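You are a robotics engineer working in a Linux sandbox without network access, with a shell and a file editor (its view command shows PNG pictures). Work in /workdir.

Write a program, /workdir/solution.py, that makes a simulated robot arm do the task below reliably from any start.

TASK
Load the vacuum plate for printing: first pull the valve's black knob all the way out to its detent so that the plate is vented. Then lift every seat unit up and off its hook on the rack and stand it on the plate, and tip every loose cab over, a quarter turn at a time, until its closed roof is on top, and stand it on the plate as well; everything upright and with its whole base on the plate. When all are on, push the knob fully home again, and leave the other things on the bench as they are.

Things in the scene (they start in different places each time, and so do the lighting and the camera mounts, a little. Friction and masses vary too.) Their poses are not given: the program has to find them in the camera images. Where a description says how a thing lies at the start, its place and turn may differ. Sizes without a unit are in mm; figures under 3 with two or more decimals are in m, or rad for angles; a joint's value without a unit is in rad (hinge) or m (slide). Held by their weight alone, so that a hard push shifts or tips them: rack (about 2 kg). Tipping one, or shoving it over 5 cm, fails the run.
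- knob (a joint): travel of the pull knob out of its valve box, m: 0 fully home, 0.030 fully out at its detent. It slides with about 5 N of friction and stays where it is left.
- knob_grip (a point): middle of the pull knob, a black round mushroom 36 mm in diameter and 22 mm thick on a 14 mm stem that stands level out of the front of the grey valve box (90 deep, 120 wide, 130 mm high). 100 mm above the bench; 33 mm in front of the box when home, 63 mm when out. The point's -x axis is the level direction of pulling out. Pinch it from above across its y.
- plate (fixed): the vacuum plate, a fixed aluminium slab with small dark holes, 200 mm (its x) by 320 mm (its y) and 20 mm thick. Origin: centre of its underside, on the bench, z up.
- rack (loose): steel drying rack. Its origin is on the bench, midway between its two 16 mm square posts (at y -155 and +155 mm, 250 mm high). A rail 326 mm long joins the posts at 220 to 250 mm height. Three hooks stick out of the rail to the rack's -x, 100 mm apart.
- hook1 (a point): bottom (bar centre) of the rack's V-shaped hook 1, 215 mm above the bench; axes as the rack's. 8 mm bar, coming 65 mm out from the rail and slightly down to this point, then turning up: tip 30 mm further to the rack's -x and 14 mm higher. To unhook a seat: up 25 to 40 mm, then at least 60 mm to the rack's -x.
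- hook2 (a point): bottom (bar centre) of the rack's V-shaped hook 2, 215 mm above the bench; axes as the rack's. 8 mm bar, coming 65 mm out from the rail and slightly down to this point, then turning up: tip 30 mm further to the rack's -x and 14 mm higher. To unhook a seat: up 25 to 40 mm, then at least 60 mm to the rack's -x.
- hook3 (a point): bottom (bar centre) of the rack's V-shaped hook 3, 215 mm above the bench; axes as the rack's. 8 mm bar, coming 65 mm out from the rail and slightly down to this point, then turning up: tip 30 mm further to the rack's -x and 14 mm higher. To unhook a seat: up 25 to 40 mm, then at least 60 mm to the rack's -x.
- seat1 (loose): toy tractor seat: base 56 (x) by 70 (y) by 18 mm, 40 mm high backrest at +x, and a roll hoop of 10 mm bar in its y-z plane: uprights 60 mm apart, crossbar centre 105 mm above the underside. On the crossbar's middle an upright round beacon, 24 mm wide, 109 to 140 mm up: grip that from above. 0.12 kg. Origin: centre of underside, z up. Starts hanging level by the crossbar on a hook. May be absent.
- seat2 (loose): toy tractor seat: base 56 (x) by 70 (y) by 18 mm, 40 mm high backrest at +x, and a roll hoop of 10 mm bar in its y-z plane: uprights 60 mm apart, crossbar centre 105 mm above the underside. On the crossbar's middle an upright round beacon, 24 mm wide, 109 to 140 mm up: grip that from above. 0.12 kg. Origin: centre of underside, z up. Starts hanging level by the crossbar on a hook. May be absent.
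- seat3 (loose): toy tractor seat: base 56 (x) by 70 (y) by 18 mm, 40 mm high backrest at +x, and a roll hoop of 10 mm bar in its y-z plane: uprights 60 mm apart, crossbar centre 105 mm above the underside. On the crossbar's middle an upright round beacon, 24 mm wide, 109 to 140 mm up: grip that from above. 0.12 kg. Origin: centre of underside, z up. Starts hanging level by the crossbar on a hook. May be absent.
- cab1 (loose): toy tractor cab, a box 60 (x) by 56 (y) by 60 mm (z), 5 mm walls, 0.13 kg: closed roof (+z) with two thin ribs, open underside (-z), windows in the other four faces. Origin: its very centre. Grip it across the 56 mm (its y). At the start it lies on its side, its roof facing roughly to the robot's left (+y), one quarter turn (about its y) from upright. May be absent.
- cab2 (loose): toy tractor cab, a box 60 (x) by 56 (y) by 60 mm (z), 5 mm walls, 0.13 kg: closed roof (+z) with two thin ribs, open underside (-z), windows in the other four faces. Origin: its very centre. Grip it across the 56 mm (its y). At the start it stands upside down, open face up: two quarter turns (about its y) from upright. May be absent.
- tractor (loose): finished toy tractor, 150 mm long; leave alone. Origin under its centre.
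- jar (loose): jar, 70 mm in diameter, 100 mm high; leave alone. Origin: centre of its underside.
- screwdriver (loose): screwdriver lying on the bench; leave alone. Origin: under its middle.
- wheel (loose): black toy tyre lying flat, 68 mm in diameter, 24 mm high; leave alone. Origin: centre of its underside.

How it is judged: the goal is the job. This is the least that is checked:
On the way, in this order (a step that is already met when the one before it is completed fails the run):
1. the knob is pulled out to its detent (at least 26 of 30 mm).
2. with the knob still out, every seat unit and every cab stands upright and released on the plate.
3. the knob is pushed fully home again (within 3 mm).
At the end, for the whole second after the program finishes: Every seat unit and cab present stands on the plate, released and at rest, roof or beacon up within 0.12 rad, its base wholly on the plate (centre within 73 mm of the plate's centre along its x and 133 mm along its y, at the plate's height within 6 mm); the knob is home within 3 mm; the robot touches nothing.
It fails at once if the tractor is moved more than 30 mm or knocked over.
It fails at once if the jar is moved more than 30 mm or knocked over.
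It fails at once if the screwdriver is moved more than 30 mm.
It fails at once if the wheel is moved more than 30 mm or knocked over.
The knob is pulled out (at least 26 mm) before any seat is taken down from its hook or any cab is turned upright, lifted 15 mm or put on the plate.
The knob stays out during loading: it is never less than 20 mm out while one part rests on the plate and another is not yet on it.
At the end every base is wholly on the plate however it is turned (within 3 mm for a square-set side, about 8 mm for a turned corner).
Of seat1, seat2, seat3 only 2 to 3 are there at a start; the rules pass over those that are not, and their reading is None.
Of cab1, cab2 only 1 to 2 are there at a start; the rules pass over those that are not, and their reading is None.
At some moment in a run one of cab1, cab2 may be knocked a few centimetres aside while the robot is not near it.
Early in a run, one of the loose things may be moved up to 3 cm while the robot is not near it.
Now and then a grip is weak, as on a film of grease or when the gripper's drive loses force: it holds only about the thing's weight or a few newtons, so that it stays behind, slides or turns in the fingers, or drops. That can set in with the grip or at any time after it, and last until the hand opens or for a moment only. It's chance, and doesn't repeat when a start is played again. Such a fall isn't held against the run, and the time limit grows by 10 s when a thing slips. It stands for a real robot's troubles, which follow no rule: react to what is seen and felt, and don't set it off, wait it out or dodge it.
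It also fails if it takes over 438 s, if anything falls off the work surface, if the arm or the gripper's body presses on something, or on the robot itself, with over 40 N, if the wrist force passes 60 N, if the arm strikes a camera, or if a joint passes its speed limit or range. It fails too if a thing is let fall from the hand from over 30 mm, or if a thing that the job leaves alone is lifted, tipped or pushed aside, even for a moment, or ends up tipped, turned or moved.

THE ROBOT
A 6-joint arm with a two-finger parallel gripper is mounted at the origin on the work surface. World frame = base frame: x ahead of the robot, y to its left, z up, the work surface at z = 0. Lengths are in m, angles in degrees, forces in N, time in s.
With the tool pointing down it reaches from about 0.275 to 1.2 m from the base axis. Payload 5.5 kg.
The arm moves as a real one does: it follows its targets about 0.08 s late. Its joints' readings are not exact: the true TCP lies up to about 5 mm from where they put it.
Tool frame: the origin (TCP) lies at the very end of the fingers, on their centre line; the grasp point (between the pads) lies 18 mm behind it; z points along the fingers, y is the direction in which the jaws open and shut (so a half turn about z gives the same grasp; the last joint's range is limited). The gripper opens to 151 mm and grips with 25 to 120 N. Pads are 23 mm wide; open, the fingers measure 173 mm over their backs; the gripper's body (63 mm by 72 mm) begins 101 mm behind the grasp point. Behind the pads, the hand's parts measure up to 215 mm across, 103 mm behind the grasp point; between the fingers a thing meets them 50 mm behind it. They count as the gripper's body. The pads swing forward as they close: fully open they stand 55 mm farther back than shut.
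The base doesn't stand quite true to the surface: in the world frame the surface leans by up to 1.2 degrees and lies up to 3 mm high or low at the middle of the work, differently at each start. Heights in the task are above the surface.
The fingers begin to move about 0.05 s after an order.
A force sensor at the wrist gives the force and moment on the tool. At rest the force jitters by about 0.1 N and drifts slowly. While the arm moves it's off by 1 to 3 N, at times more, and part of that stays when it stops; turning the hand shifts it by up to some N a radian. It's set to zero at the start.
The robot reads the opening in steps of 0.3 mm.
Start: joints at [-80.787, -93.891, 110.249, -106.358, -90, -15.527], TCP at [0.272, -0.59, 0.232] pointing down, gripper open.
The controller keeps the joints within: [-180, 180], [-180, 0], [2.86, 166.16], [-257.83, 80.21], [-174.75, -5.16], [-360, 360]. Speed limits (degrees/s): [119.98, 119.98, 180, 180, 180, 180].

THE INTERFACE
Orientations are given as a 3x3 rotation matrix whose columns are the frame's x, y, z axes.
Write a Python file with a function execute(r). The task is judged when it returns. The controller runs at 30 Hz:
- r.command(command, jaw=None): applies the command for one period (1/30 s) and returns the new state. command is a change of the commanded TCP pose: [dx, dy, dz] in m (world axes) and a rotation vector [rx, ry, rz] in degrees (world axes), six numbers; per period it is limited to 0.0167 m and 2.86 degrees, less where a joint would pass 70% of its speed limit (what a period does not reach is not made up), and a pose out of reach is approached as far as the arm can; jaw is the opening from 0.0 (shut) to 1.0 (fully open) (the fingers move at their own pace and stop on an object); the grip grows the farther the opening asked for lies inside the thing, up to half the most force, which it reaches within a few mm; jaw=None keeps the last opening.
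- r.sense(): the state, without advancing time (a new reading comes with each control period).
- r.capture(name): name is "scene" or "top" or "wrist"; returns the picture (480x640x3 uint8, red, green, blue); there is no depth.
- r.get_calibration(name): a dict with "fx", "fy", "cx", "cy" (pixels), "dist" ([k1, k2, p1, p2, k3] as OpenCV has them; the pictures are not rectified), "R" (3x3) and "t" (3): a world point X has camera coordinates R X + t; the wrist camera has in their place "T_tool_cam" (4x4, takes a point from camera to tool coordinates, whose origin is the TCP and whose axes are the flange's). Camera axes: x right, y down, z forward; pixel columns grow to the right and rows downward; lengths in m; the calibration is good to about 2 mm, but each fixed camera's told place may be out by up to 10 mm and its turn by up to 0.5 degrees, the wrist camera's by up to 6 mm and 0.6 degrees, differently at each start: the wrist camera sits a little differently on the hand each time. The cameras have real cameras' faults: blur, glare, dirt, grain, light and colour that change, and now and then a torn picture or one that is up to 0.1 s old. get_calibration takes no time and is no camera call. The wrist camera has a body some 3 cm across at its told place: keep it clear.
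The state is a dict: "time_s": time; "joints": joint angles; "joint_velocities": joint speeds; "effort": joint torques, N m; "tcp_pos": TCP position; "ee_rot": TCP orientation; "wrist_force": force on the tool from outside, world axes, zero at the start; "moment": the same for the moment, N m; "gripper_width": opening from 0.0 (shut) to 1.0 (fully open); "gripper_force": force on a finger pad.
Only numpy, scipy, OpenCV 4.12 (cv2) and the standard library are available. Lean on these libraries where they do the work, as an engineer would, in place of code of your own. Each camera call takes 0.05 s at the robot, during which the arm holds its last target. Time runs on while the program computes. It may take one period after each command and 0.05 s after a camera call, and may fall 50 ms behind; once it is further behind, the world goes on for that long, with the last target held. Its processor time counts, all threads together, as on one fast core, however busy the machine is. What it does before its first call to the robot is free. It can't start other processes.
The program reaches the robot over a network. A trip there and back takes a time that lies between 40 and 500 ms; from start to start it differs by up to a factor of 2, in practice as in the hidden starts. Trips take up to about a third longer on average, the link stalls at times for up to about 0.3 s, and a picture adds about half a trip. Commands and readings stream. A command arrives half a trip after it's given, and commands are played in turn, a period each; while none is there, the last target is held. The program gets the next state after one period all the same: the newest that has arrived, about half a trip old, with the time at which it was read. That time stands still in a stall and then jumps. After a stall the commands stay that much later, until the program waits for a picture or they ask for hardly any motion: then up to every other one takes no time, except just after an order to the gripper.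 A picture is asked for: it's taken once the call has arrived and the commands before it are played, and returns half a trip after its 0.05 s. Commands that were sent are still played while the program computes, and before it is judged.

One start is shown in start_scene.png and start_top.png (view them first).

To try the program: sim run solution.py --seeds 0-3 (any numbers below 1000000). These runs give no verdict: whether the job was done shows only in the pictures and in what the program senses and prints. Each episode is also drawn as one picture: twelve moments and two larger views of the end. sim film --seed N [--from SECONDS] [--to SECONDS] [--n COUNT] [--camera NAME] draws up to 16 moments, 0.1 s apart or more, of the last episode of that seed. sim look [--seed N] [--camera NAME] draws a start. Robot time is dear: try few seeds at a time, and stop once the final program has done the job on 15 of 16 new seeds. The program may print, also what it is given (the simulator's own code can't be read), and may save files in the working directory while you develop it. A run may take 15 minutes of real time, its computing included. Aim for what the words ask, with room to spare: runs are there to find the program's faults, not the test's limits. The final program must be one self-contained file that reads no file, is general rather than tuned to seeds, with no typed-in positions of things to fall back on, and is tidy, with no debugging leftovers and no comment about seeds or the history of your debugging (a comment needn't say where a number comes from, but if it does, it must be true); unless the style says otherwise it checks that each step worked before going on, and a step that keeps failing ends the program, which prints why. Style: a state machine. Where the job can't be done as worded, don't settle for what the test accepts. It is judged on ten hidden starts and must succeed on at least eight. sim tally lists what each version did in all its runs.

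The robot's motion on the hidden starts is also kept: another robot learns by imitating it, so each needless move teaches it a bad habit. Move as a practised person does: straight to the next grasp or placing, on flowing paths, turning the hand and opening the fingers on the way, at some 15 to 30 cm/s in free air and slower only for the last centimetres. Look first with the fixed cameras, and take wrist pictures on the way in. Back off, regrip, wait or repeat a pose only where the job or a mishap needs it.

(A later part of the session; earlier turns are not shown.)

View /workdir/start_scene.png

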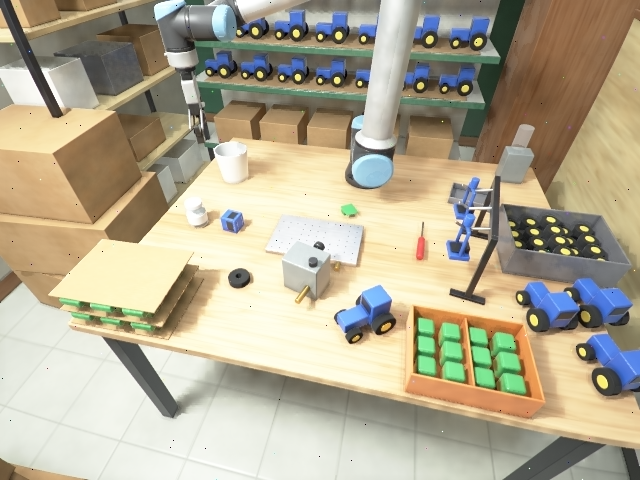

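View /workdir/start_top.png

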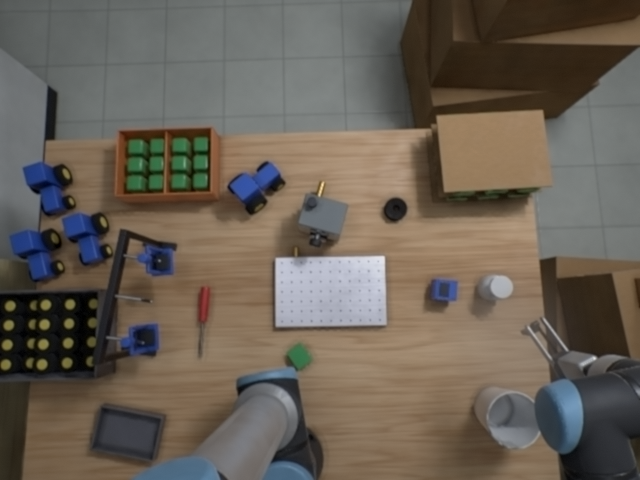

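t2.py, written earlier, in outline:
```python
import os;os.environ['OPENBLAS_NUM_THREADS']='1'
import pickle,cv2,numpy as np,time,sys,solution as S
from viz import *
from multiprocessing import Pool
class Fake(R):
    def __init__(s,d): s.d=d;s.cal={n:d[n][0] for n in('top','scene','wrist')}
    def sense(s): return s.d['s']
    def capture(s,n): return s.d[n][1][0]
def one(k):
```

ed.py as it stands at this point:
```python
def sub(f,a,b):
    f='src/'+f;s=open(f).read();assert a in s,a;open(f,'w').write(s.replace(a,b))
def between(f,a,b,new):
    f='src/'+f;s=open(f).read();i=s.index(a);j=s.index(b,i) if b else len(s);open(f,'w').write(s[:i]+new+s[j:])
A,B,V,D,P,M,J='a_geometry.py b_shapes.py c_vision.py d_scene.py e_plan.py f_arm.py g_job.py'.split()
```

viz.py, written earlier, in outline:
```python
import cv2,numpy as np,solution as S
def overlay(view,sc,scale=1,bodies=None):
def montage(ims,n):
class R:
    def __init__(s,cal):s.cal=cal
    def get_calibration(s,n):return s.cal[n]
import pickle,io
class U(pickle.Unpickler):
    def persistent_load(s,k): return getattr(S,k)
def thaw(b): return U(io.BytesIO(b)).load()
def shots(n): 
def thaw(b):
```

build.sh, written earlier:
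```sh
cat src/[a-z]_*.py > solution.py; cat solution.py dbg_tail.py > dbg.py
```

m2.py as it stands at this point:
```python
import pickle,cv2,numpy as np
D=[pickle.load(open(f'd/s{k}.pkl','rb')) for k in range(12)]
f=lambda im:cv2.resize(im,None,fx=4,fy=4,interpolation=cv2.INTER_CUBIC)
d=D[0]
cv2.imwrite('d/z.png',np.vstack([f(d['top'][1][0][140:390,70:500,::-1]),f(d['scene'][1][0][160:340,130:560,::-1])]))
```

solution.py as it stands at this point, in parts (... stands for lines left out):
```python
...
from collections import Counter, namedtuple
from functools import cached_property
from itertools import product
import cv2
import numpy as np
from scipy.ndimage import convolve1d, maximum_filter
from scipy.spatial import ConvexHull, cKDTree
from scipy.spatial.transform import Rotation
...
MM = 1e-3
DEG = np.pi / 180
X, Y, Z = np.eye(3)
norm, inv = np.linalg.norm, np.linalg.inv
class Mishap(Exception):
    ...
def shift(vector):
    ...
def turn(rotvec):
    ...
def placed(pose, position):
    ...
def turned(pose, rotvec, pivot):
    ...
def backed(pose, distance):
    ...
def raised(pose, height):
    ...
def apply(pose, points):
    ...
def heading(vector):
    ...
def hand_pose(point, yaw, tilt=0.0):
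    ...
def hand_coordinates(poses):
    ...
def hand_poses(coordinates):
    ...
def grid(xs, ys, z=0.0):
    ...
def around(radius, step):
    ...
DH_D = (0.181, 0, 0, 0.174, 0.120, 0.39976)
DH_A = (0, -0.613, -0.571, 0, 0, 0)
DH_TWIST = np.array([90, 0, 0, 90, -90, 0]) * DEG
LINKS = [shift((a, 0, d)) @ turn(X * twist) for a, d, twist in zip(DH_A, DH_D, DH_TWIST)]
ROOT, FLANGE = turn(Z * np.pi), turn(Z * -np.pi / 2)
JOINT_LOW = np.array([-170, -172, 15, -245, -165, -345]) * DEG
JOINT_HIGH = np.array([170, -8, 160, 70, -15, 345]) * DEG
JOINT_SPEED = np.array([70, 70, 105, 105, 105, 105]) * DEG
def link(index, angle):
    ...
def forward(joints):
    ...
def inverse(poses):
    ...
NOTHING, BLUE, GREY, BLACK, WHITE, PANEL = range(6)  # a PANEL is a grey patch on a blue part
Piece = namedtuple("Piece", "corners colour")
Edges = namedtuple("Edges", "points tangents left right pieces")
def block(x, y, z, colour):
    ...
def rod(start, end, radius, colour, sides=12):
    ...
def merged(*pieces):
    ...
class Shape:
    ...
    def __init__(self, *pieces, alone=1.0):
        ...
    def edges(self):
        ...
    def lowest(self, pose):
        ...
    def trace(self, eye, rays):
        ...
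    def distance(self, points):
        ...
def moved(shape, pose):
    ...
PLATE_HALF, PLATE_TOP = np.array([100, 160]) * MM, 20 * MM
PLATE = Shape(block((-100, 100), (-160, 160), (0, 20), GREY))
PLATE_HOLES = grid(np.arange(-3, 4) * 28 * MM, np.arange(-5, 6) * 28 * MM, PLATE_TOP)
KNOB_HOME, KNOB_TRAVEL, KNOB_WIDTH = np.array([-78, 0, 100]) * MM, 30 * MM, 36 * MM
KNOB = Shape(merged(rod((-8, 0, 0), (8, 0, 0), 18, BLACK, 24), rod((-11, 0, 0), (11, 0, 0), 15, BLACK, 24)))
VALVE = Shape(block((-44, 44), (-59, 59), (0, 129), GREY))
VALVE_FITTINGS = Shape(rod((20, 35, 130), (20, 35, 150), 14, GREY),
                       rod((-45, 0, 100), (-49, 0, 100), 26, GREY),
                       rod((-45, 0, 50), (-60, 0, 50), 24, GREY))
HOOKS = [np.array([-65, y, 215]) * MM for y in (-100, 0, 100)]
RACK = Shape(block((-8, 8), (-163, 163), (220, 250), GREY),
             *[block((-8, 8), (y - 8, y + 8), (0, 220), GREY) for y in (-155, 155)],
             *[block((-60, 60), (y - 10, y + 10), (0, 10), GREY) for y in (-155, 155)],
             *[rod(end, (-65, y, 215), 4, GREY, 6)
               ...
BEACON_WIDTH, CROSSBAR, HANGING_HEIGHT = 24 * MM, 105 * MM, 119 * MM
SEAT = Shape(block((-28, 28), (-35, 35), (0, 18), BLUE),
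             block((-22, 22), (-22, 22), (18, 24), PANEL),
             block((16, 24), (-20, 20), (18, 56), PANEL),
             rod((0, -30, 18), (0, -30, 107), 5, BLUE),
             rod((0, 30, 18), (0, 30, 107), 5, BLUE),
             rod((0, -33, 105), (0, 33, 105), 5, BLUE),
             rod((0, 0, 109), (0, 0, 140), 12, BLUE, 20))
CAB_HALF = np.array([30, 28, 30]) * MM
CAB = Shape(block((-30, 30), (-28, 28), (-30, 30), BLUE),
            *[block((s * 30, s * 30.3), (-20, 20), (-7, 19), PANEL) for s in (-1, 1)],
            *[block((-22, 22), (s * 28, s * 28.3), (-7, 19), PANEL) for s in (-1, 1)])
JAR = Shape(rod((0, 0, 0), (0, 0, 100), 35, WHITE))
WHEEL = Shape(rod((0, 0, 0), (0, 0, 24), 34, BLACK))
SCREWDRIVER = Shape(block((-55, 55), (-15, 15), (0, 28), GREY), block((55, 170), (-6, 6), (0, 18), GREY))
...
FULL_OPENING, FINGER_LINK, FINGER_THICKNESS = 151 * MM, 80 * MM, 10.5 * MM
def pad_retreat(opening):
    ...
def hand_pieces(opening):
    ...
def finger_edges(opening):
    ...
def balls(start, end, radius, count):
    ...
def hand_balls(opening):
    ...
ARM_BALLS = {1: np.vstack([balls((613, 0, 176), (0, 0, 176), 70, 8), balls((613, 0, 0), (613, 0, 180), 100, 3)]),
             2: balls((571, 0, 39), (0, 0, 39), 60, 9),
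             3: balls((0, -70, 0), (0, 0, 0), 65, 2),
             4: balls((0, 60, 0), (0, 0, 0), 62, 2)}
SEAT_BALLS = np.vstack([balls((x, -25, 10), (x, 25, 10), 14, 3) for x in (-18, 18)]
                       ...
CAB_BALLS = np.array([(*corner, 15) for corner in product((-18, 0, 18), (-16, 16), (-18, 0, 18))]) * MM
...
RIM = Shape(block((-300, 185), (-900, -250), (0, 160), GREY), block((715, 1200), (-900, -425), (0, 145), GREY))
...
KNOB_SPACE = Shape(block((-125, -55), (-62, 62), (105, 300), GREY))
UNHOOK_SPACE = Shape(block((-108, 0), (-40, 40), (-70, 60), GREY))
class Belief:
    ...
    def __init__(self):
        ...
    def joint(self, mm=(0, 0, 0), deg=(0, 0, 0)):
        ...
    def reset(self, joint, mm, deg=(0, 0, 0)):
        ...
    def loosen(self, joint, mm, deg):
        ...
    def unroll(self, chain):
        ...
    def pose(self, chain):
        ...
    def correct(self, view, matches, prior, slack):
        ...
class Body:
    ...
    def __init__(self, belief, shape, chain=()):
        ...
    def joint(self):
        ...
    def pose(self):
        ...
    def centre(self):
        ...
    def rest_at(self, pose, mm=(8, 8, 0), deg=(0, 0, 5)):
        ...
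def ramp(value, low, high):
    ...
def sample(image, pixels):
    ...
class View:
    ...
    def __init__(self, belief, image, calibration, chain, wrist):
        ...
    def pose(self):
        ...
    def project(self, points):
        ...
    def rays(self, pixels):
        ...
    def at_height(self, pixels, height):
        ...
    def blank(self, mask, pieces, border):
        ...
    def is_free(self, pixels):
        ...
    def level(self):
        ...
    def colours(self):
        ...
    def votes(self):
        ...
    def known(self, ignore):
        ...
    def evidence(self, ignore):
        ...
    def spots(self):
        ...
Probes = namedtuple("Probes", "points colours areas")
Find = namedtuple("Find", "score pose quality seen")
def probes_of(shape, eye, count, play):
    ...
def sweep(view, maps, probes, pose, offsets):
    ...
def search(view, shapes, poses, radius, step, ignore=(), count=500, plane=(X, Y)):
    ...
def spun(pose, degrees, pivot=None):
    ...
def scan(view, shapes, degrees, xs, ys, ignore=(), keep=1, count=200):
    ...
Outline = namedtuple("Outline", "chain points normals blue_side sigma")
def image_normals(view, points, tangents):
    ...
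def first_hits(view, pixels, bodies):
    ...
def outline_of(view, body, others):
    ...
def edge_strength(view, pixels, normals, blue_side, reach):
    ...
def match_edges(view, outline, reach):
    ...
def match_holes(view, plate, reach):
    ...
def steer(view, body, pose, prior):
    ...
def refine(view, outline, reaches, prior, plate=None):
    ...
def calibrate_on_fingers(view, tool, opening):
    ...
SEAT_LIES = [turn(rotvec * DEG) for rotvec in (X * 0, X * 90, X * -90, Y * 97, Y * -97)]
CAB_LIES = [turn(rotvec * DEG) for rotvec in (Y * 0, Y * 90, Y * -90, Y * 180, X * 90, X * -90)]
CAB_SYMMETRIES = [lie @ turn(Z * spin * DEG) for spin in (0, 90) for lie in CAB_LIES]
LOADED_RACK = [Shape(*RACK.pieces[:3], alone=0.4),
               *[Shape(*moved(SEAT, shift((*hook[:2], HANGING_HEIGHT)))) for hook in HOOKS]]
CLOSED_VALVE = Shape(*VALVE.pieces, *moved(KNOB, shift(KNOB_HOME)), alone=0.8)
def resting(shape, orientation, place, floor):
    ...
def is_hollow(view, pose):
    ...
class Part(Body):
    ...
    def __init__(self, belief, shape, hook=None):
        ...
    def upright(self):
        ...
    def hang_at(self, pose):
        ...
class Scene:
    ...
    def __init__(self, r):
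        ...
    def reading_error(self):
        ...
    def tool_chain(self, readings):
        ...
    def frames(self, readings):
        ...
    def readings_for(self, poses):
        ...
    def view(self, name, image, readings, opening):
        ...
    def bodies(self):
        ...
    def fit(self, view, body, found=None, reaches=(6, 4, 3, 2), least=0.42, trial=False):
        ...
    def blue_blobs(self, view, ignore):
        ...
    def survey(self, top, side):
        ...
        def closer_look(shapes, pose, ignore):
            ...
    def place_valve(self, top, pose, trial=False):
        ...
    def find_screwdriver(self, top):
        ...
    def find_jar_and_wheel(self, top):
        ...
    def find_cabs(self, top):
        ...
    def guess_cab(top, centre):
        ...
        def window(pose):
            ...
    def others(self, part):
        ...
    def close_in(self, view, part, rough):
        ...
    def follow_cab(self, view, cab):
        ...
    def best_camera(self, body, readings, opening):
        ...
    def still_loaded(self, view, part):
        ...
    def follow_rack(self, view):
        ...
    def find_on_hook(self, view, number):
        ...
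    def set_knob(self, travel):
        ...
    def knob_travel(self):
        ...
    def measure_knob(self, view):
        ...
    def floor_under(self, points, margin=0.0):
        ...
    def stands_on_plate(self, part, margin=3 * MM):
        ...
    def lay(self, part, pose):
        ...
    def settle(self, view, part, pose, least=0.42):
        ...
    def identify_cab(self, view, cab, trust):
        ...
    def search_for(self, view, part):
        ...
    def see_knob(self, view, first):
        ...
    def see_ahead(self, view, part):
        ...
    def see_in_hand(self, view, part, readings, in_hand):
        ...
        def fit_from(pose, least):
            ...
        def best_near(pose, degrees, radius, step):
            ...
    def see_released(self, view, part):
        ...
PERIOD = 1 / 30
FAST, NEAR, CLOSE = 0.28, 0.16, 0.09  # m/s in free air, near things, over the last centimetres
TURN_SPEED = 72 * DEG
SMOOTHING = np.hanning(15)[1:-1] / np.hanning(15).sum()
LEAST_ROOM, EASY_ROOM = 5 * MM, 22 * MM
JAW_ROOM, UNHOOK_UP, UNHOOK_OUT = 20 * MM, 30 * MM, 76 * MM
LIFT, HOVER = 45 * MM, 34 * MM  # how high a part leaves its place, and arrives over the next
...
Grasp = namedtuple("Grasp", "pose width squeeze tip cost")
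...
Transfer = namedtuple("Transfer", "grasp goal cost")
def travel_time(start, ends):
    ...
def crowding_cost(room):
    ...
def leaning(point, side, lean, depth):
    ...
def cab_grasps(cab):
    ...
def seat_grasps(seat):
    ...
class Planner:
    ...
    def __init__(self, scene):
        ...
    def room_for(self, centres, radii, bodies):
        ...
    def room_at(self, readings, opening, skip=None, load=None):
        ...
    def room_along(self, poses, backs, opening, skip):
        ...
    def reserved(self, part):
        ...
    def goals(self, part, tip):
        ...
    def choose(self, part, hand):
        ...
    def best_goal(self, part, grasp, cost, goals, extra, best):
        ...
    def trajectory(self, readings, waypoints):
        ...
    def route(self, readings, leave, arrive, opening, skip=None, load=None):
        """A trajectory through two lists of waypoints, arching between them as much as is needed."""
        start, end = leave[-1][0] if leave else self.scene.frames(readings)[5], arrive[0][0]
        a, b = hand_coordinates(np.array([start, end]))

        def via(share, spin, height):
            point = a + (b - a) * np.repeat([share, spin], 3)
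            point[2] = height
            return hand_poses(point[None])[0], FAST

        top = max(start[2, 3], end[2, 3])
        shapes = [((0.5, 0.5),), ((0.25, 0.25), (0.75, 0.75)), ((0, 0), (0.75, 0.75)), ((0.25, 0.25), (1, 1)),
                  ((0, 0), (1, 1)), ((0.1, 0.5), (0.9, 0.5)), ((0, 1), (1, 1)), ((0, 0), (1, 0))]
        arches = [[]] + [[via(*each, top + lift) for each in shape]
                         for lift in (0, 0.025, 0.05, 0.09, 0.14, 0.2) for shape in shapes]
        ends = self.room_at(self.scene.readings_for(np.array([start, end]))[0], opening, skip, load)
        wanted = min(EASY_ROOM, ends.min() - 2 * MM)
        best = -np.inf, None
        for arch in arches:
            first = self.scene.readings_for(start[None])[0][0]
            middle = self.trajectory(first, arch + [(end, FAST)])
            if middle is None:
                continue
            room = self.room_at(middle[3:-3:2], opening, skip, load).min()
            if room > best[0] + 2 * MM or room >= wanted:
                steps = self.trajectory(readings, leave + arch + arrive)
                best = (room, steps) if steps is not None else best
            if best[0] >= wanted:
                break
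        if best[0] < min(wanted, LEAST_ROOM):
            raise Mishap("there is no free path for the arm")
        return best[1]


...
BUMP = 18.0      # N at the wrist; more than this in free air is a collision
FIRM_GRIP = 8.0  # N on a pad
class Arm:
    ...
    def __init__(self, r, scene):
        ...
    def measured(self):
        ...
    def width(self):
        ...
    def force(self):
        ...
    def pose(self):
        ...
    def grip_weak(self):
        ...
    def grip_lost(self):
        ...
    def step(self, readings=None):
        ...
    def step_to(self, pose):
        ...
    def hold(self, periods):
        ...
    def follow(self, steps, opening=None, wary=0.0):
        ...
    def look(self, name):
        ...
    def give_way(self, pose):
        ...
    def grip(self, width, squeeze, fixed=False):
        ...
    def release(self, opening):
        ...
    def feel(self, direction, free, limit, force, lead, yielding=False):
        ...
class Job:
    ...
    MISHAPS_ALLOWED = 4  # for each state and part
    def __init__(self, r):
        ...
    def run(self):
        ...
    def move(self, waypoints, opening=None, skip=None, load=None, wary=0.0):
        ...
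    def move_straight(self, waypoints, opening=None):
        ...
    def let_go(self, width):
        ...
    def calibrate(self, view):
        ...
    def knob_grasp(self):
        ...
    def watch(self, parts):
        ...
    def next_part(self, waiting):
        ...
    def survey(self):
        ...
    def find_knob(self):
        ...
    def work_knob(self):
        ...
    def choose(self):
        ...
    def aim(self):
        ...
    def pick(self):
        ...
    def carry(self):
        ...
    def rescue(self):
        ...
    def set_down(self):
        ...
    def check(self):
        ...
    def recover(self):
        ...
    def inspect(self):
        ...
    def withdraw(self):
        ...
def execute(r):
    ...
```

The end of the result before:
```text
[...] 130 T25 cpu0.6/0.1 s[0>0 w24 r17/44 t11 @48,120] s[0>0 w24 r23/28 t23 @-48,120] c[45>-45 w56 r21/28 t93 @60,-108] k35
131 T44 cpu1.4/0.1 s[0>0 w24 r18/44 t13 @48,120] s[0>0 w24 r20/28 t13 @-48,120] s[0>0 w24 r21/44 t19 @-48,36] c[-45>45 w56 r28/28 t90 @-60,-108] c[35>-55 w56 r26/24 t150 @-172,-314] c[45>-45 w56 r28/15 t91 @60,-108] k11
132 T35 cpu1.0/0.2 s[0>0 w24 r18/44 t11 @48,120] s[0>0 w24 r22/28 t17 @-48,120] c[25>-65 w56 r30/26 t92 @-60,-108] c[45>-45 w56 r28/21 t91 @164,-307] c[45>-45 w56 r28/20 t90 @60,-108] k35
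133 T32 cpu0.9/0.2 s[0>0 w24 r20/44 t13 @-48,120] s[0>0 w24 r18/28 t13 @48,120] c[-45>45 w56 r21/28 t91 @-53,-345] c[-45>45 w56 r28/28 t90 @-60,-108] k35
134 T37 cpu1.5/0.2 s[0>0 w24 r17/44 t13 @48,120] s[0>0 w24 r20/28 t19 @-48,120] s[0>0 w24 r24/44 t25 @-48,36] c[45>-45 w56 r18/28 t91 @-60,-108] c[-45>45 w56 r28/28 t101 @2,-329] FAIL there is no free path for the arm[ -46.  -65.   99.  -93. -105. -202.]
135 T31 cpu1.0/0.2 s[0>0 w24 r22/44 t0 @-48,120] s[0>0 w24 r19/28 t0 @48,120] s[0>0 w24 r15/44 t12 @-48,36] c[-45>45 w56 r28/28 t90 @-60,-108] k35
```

```bash
cd /workdir && cat > t4.py <<'E'
import t2,solution as S,numpy as np
np.set_printoptions(precision=2,suppress=True,linewidth=200)
r=S.Planner.route
def route(s,readings,leave,arrive,opening,skip=None,load=None):
    try: return r(s,readings,leave,arrive,opening,skip,load)
    except S.Mishap:
        a,b=S.hand_coordinates(np.array([leave[-1][0],arrive[0][0]]));print(a,b,load is None)
        p=S.hand_poses(np.linspace(a,b,15));q,u=s.scene.readings_for(p);print(np.c_[np.degrees(q),u,1000*s.room_at(q,opening,skip,load)]);raise
S.Planner.route=route
print(t2.one(134))
E
python3 t4.py
```

```text
[ 0.49 -0.4   0.06  2.8  -0.61  0.  ] [ 0.54 -0.17  0.08 -1.29  0.96  0.  ] False
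[[ -45.62  -66.98   97.56  -88.34 -104.53  158.27    1.     44.  ]
 [ -49.62  -71.18  101.68  -92.53  -96.28  168.35    1.     44.  ]
 [ -52.68  -76.57  107.88  -99.12  -89.83 -179.58    1.     44.  ]
 [ -54.21  -82.4   114.86 -107.26  -85.82 -164.91    1.     44.  ]
 [ -53.57  -87.68  121.26 -115.73  -84.96 -147.33    1.     44.  ]
 [ -50.34  -91.21  125.69 -122.71  -87.72 -127.06    1.     44.  ]
 [ -44.96  -92.07  127.12 -125.92  -93.45 -104.95    1.     44.  ]
 [ -39.06  -90.17  125.23 -123.65  -99.9   -82.18    1.     44.  ]
 [ -34.56  -86.22  120.54 -116.15 -104.32  -60.05    1.     36.8 ]
 [ -32.47  -81.16  114.22 -105.68 -105.13  -39.93    1.     32.42]
 [ -32.82  -75.91  107.7   -94.97 -102.31  -22.93    1.     29.87]
 [ -35.2   -71.3   102.42  -85.91  -96.69   -9.41    1.     26.01]
 [ -39.13  -68.01   99.57  -79.38  -89.14    0.94    1.     25.7 ]
 [ -44.23  -66.44   99.92  -75.58  -80.36    8.62    1.     22.74]
 [ -50.18  -66.69  103.73  -74.39  -70.8    14.12    1.     13.89]]
134 T37 cpu1.3/0.2 s[0>0 w24 r17/44 t13 @48,120] s[0>0 w24 r20/28 t19 @-48,120] s[0>0 w24 r24/44 t25 @-48,36] c[45>-45 w56 r18/28 t91 @-60,-108] c[-45>45 w56 r28/28 t101 @2,-329] FAIL there is no free path for the arm[ -46.  -65.   99.  -93. -105. -202.]
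```

```bash
cd /workdir && python3 - <<'E'
from ed import *
sub(P,"            first = self.scene.readings_for(start[None])[0][0]\n","")
sub(P,"""        ends = self.room_at(self.scene.readings_for(np.array([start, end]))[0], opening, skip, load)
        wanted = min(EASY_ROOM, ends.min() - 2 * MM)
""","""        ends = self.scene.readings_for(np.array([start, end]))[0]
        first = np.unwrap([readings, ends[0]], axis=0)[1]
        wanted = min(EASY_ROOM, self.room_at(ends, opening, skip, load).min() - 2 * MM)
""")
E
sh build.sh; python3 t2.py "[134]"; cat > t5.py <<'E'
import pickle,numpy as np,solution as S,cv2
from viz import *
o=[]
for k in range(36):
    d=pickle.load(open(f'd/s{k}.pkl','rb'));sc=S.Scene(R({n:d[n][0] for n in('top','scene','wrist')}));q=np.radians(d['s']['joints'])
    V={n:sc.view(n,d[n][1][0],q,.151) for n in('top','scene')};sc.survey(V['top'],V['scene'])
    print(k,[b.shape is S.SCREWDRIVER for b in sc.bystanders].count(True),len(sc.parts),end=' | ')
    o.append(overlay(V['top'],sc)[200:400,100:300])
cv2.imwrite('d/z.png',montage(o,9))
E
python3 t5.py; rm -f d/run_5627* d/run_b3fb*; sim run dbg.py --seeds 44-47 2>&1 | tee d/o44.txt
```

View /workdir/d/z.png

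```text
134 T44 cpu1.4/0.2 s[0>0 w24 r17/44 t13 @48,120] s[0>0 w24 r20/28 t19 @-48,120] s[0>0 w24 r24/44 t25 @-48,36] c[45>-45 w56 r18/28 t91 @-60,-108] c[-45>45 w56 r28/28 t101 @2,-329] c[-35>55 w56 r29/23 t251 @48,-108] k17
0 0 4 | 1 0 3 | 2 1 4 | 3 0 3 | 4 1 4 | 5 1 4 | 6 1 3 | 7 1 4 | 8 0 3 | 9 1 4 | 10 1 5 | 11 0 4 | 12 0 4 | 13 1 4 | 14 1 3 | 15 1 5 | 16 1 3 | 17 0 4 | 18 0 4 | 19 1 4 | 20 1 4 | 21 1 4 | 22 1 5 | 23 1 5 | 24 0 3 | 25 1 5 | 26 1 5 | 27 1 4 | 28 1 3 | 29 1 4 | 30 1 3 | 31 1 5 | 32 0 4 | 33 1 3 | 34 1 5 | 35 1 4 | seed 44: ran (87.84 s, 3.83 s of it while the program computed)
  peaks (forces smoothed over 0.04 s; joint_speed as a share of its limit): {'wrist_N': 31.07, 'joint_speed': 0.56}
  printed:
    /workdir/d/run_95ab.pkl
      0.0 survey     0.91 0.89 0.87 0.35 0.50 0.31 0.89
      1.2 find_knob  0.89 0.60
      5.2 work_knob  feel(free 28.5 lim 37.0)=29.8
     10.1 aim       seat 0.79
     16.7 set_down  seat 0.69 feel(free 32.0 lim 40.0)=34.2
     19.7 check     seat 0.67
     20.4 aim       seat 0.80
     28.5 set_down  seat 0.66 feel(free 30.8 lim 40.0)=33.8
     31.7 check     seat 0.76
     32.4 aim       seat 0.82
     40.5 set_down  seat 0.72 feel(free 32.0 lim 40.0)=34.5
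     43.5 check     seat 0.68
     44.5 aim       cab 0.63 0.93 0.93
     53.0 set_down  cab 0.86 feel(free 32.0 lim 40.2)=34.9
     56.3 check     cab 0.82 0.52 0.82
     61.6 set_down  cab 0.98 feel(free 32.0 lim 40.7)=33.7
     64.3 check     cab 0.96 0.95 0.52 0.57 0.95
     64.9 aim       cab 0.86 0.54 0.54 0.86
     67.9 pick      cab cab:True
     73.0 set_down  cab 0.99 feel(free 32.0 lim 40.0)=33.4
     75.6 check     cab 0.91 0.42 0.46 0.53 0.91
     76.2 find_knob cab 0.76
     79.3 inspect   cab cab:True cab:True
     79.8 work_knob cab feel(free 27.0 lim 35.5)=30.3
     84.6 withdraw  cab cab:True cab:True
    Done after 86.3 s: 5 parts stand on the plate.
    peak 32 N
seed 45: ran (84.75 s, 3.01 s of it while the program computed)
  peaks (forces smoothed over 0.04 s; joint_speed as a share of its limit): {'wrist_N': 30.55, 'joint_speed': 0.53}
  printed:
    /workdir/d/run_47d7.pkl
      0.0 survey     0.96 0.84 0.49 0.81 0.31 0.40 0.84
      1.1 find_knob  0.81 0.65
      4.4 work_knob  feel(free 28.5 lim 37.0)=29.7
      9.2 aim       seat 0.69
     16.3 set_down  seat 0.74 feel(free 32.0 lim 40.0)=34.2
     19.1 check     seat 0.68
     19.6 aim       seat 0.75
     25.7 set_down  seat 0.67 feel(free 32.0 lim 40.0)=34.3
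     28.5 check     seat 0.58
     29.4 aim       cab 0.43 0.48 0.65 0.99 0.67
     38.6 set_down  cab 1.00 feel(free 32.0 lim 40.0)=35.1
     41.7 check     cab 0.60 0.60 0.74 0.69
     47.4 set_down  cab 0.61 0.23 feel(free 0.0 lim 40.0)=36.8
     61.0 check     cab 0.47 0.36 0.47
     61.5 find_knob cab 0.86
     64.4 inspect   cab cab:False seat:True seat:True
     64.9 aim       cab 0.78 0.78 0.42 0.42 0.79
     70.6 set_down  cab 0.87 feel(free 32.0 lim 47.2)=33.8
     73.2 check     cab 0.33 0.23 0.17 0.34
     73.8 find_knob cab 0.87
     76.5 inspect   cab cab:True seat:True seat:True
     76.9 work_knob cab feel(free 28.2 lim 36.7)=30.4
     81.6 withdraw  cab cab:True
    Done after 83.2 s: 3 parts stand on the plate.
    peak 31 N
seed 46: ran (82.48 s, 3.2 s of it while the program computed)
  peaks (forces smoothed over 0.04 s; joint_speed as a share of its limit): {'wrist_N': 34.06, 'joint_speed': 0.56}
  printed:
    /workdir/d/run_41e6.pkl
      0.0 survey     0.86 0.96 0.90 0.76 0.33 0.28 0.96
      1.4 find_knob  0.92 0.63
      5.2 work_knob  feel(free 28.5 lim 37.0)=29.8
     10.5 aim       seat 0.83
     17.4 set_down  seat 0.76 feel(free 31.4 lim 40.0)=34.4
     21.0 check     seat 0.63
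     21.7 aim       seat 0.82
     28.2 set_down  seat 0.70 feel(free 30.1 lim 40.0)=34.9
     32.4 check     seat 0.68
     33.6 aim       cab 0.51 0.95 0.95
     42.9 set_down  cab 0.69 feel(free 32.0 lim 40.8)=36.8
     47.2 check     cab 0.84 0.52 0.84
     52.3 set_down  cab 0.90 feel(free 32.0 lim 40.3)=34.7
     55.8 check     cab 0.87 0.45 0.87
     56.5 aim       cab 0.82 0.83 0.55 0.84
     59.5 pick      cab cab:True
     66.0 set_down  cab 0.98 feel(free 32.0 lim 41.4)=35.3
     69.7 check     cab 0.97 0.97 0.56 0.57 0.97
     70.4 find_knob cab 0.65
     73.5 inspect   cab cab:True cab:True
     74.1 work_knob cab feel(free 27.3 lim 35.8)=30.3
     79.1 withdraw  cab cab:True cab:True
    Done after 80.8 s: 4 parts stand on the plate.
    peak 35 N
seed 47: ran (81.38 s, 3.58 s of it while the program computed)
  peaks (forces smoothed over 0.04 s; joint_speed as a share of its limit): {'wrist_N': 32.76, 'joint_speed': 0.56}
  printed:
    /workdir/d/run_5bab.pkl
      0.0 survey     0.98 0.93 0.91 0.38 0.37 0.44 0.93
      1.1 find_knob  0.88 0.85
      4.4 work_knob  feel(free 28.5 lim 37.0)=30.1
      9.4 aim       seat 0.81
     16.6 set_down  seat 0.80 feel(free 31.0 lim 40.0)=35.1
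     20.1 check     seat 0.69
     20.6 aim       seat 0.83
     26.6 set_down  seat 0.78 feel(free 30.4 lim 40.0)=34.5
     30.2 check     seat 0.72
     30.7 aim       seat 0.83
     37.9 set_down  seat 0.84 feel(free 29.5 lim 40.0)=34.3
     41.6 check     seat 0.71
     42.6 aim       cab 0.58 0.95 0.95
     51.6 set_down  cab 0.91 feel(free 32.0 lim 41.4)=35.9
     55.1 check     cab 0.90 0.62 0.90
     60.4 set_down  cab 0.99 feel(free 32.0 lim 41.1)=35.7
     63.8 check     cab 0.95 0.96 0.53 0.55 0.95
     64.4 find_knob cab 0.77
     67.8 inspect   cab cab:False
     68.4 aim       cab 0.97 0.97 0.48 0.48 0.97
     70.6 find_knob cab 0.79
     72.9 inspect   cab cab:True
     73.4 work_knob cab feel(free 26.9 lim 35.4)=30.3
     78.2 withdraw  cab cab:True
    Done after 79.8 s: 4 parts stand on the plate.
    peak 33 N
seed 44 drawn, picture: /workdir/pics/film_52_44.png
seed 45 drawn, picture: /workdir/pics/film_52_45.png
seed 46 drawn, picture: /workdir/pics/film_52_46.png
seed 47 drawn, picture: /workdir/pics/film_52_47.png
4 run
```

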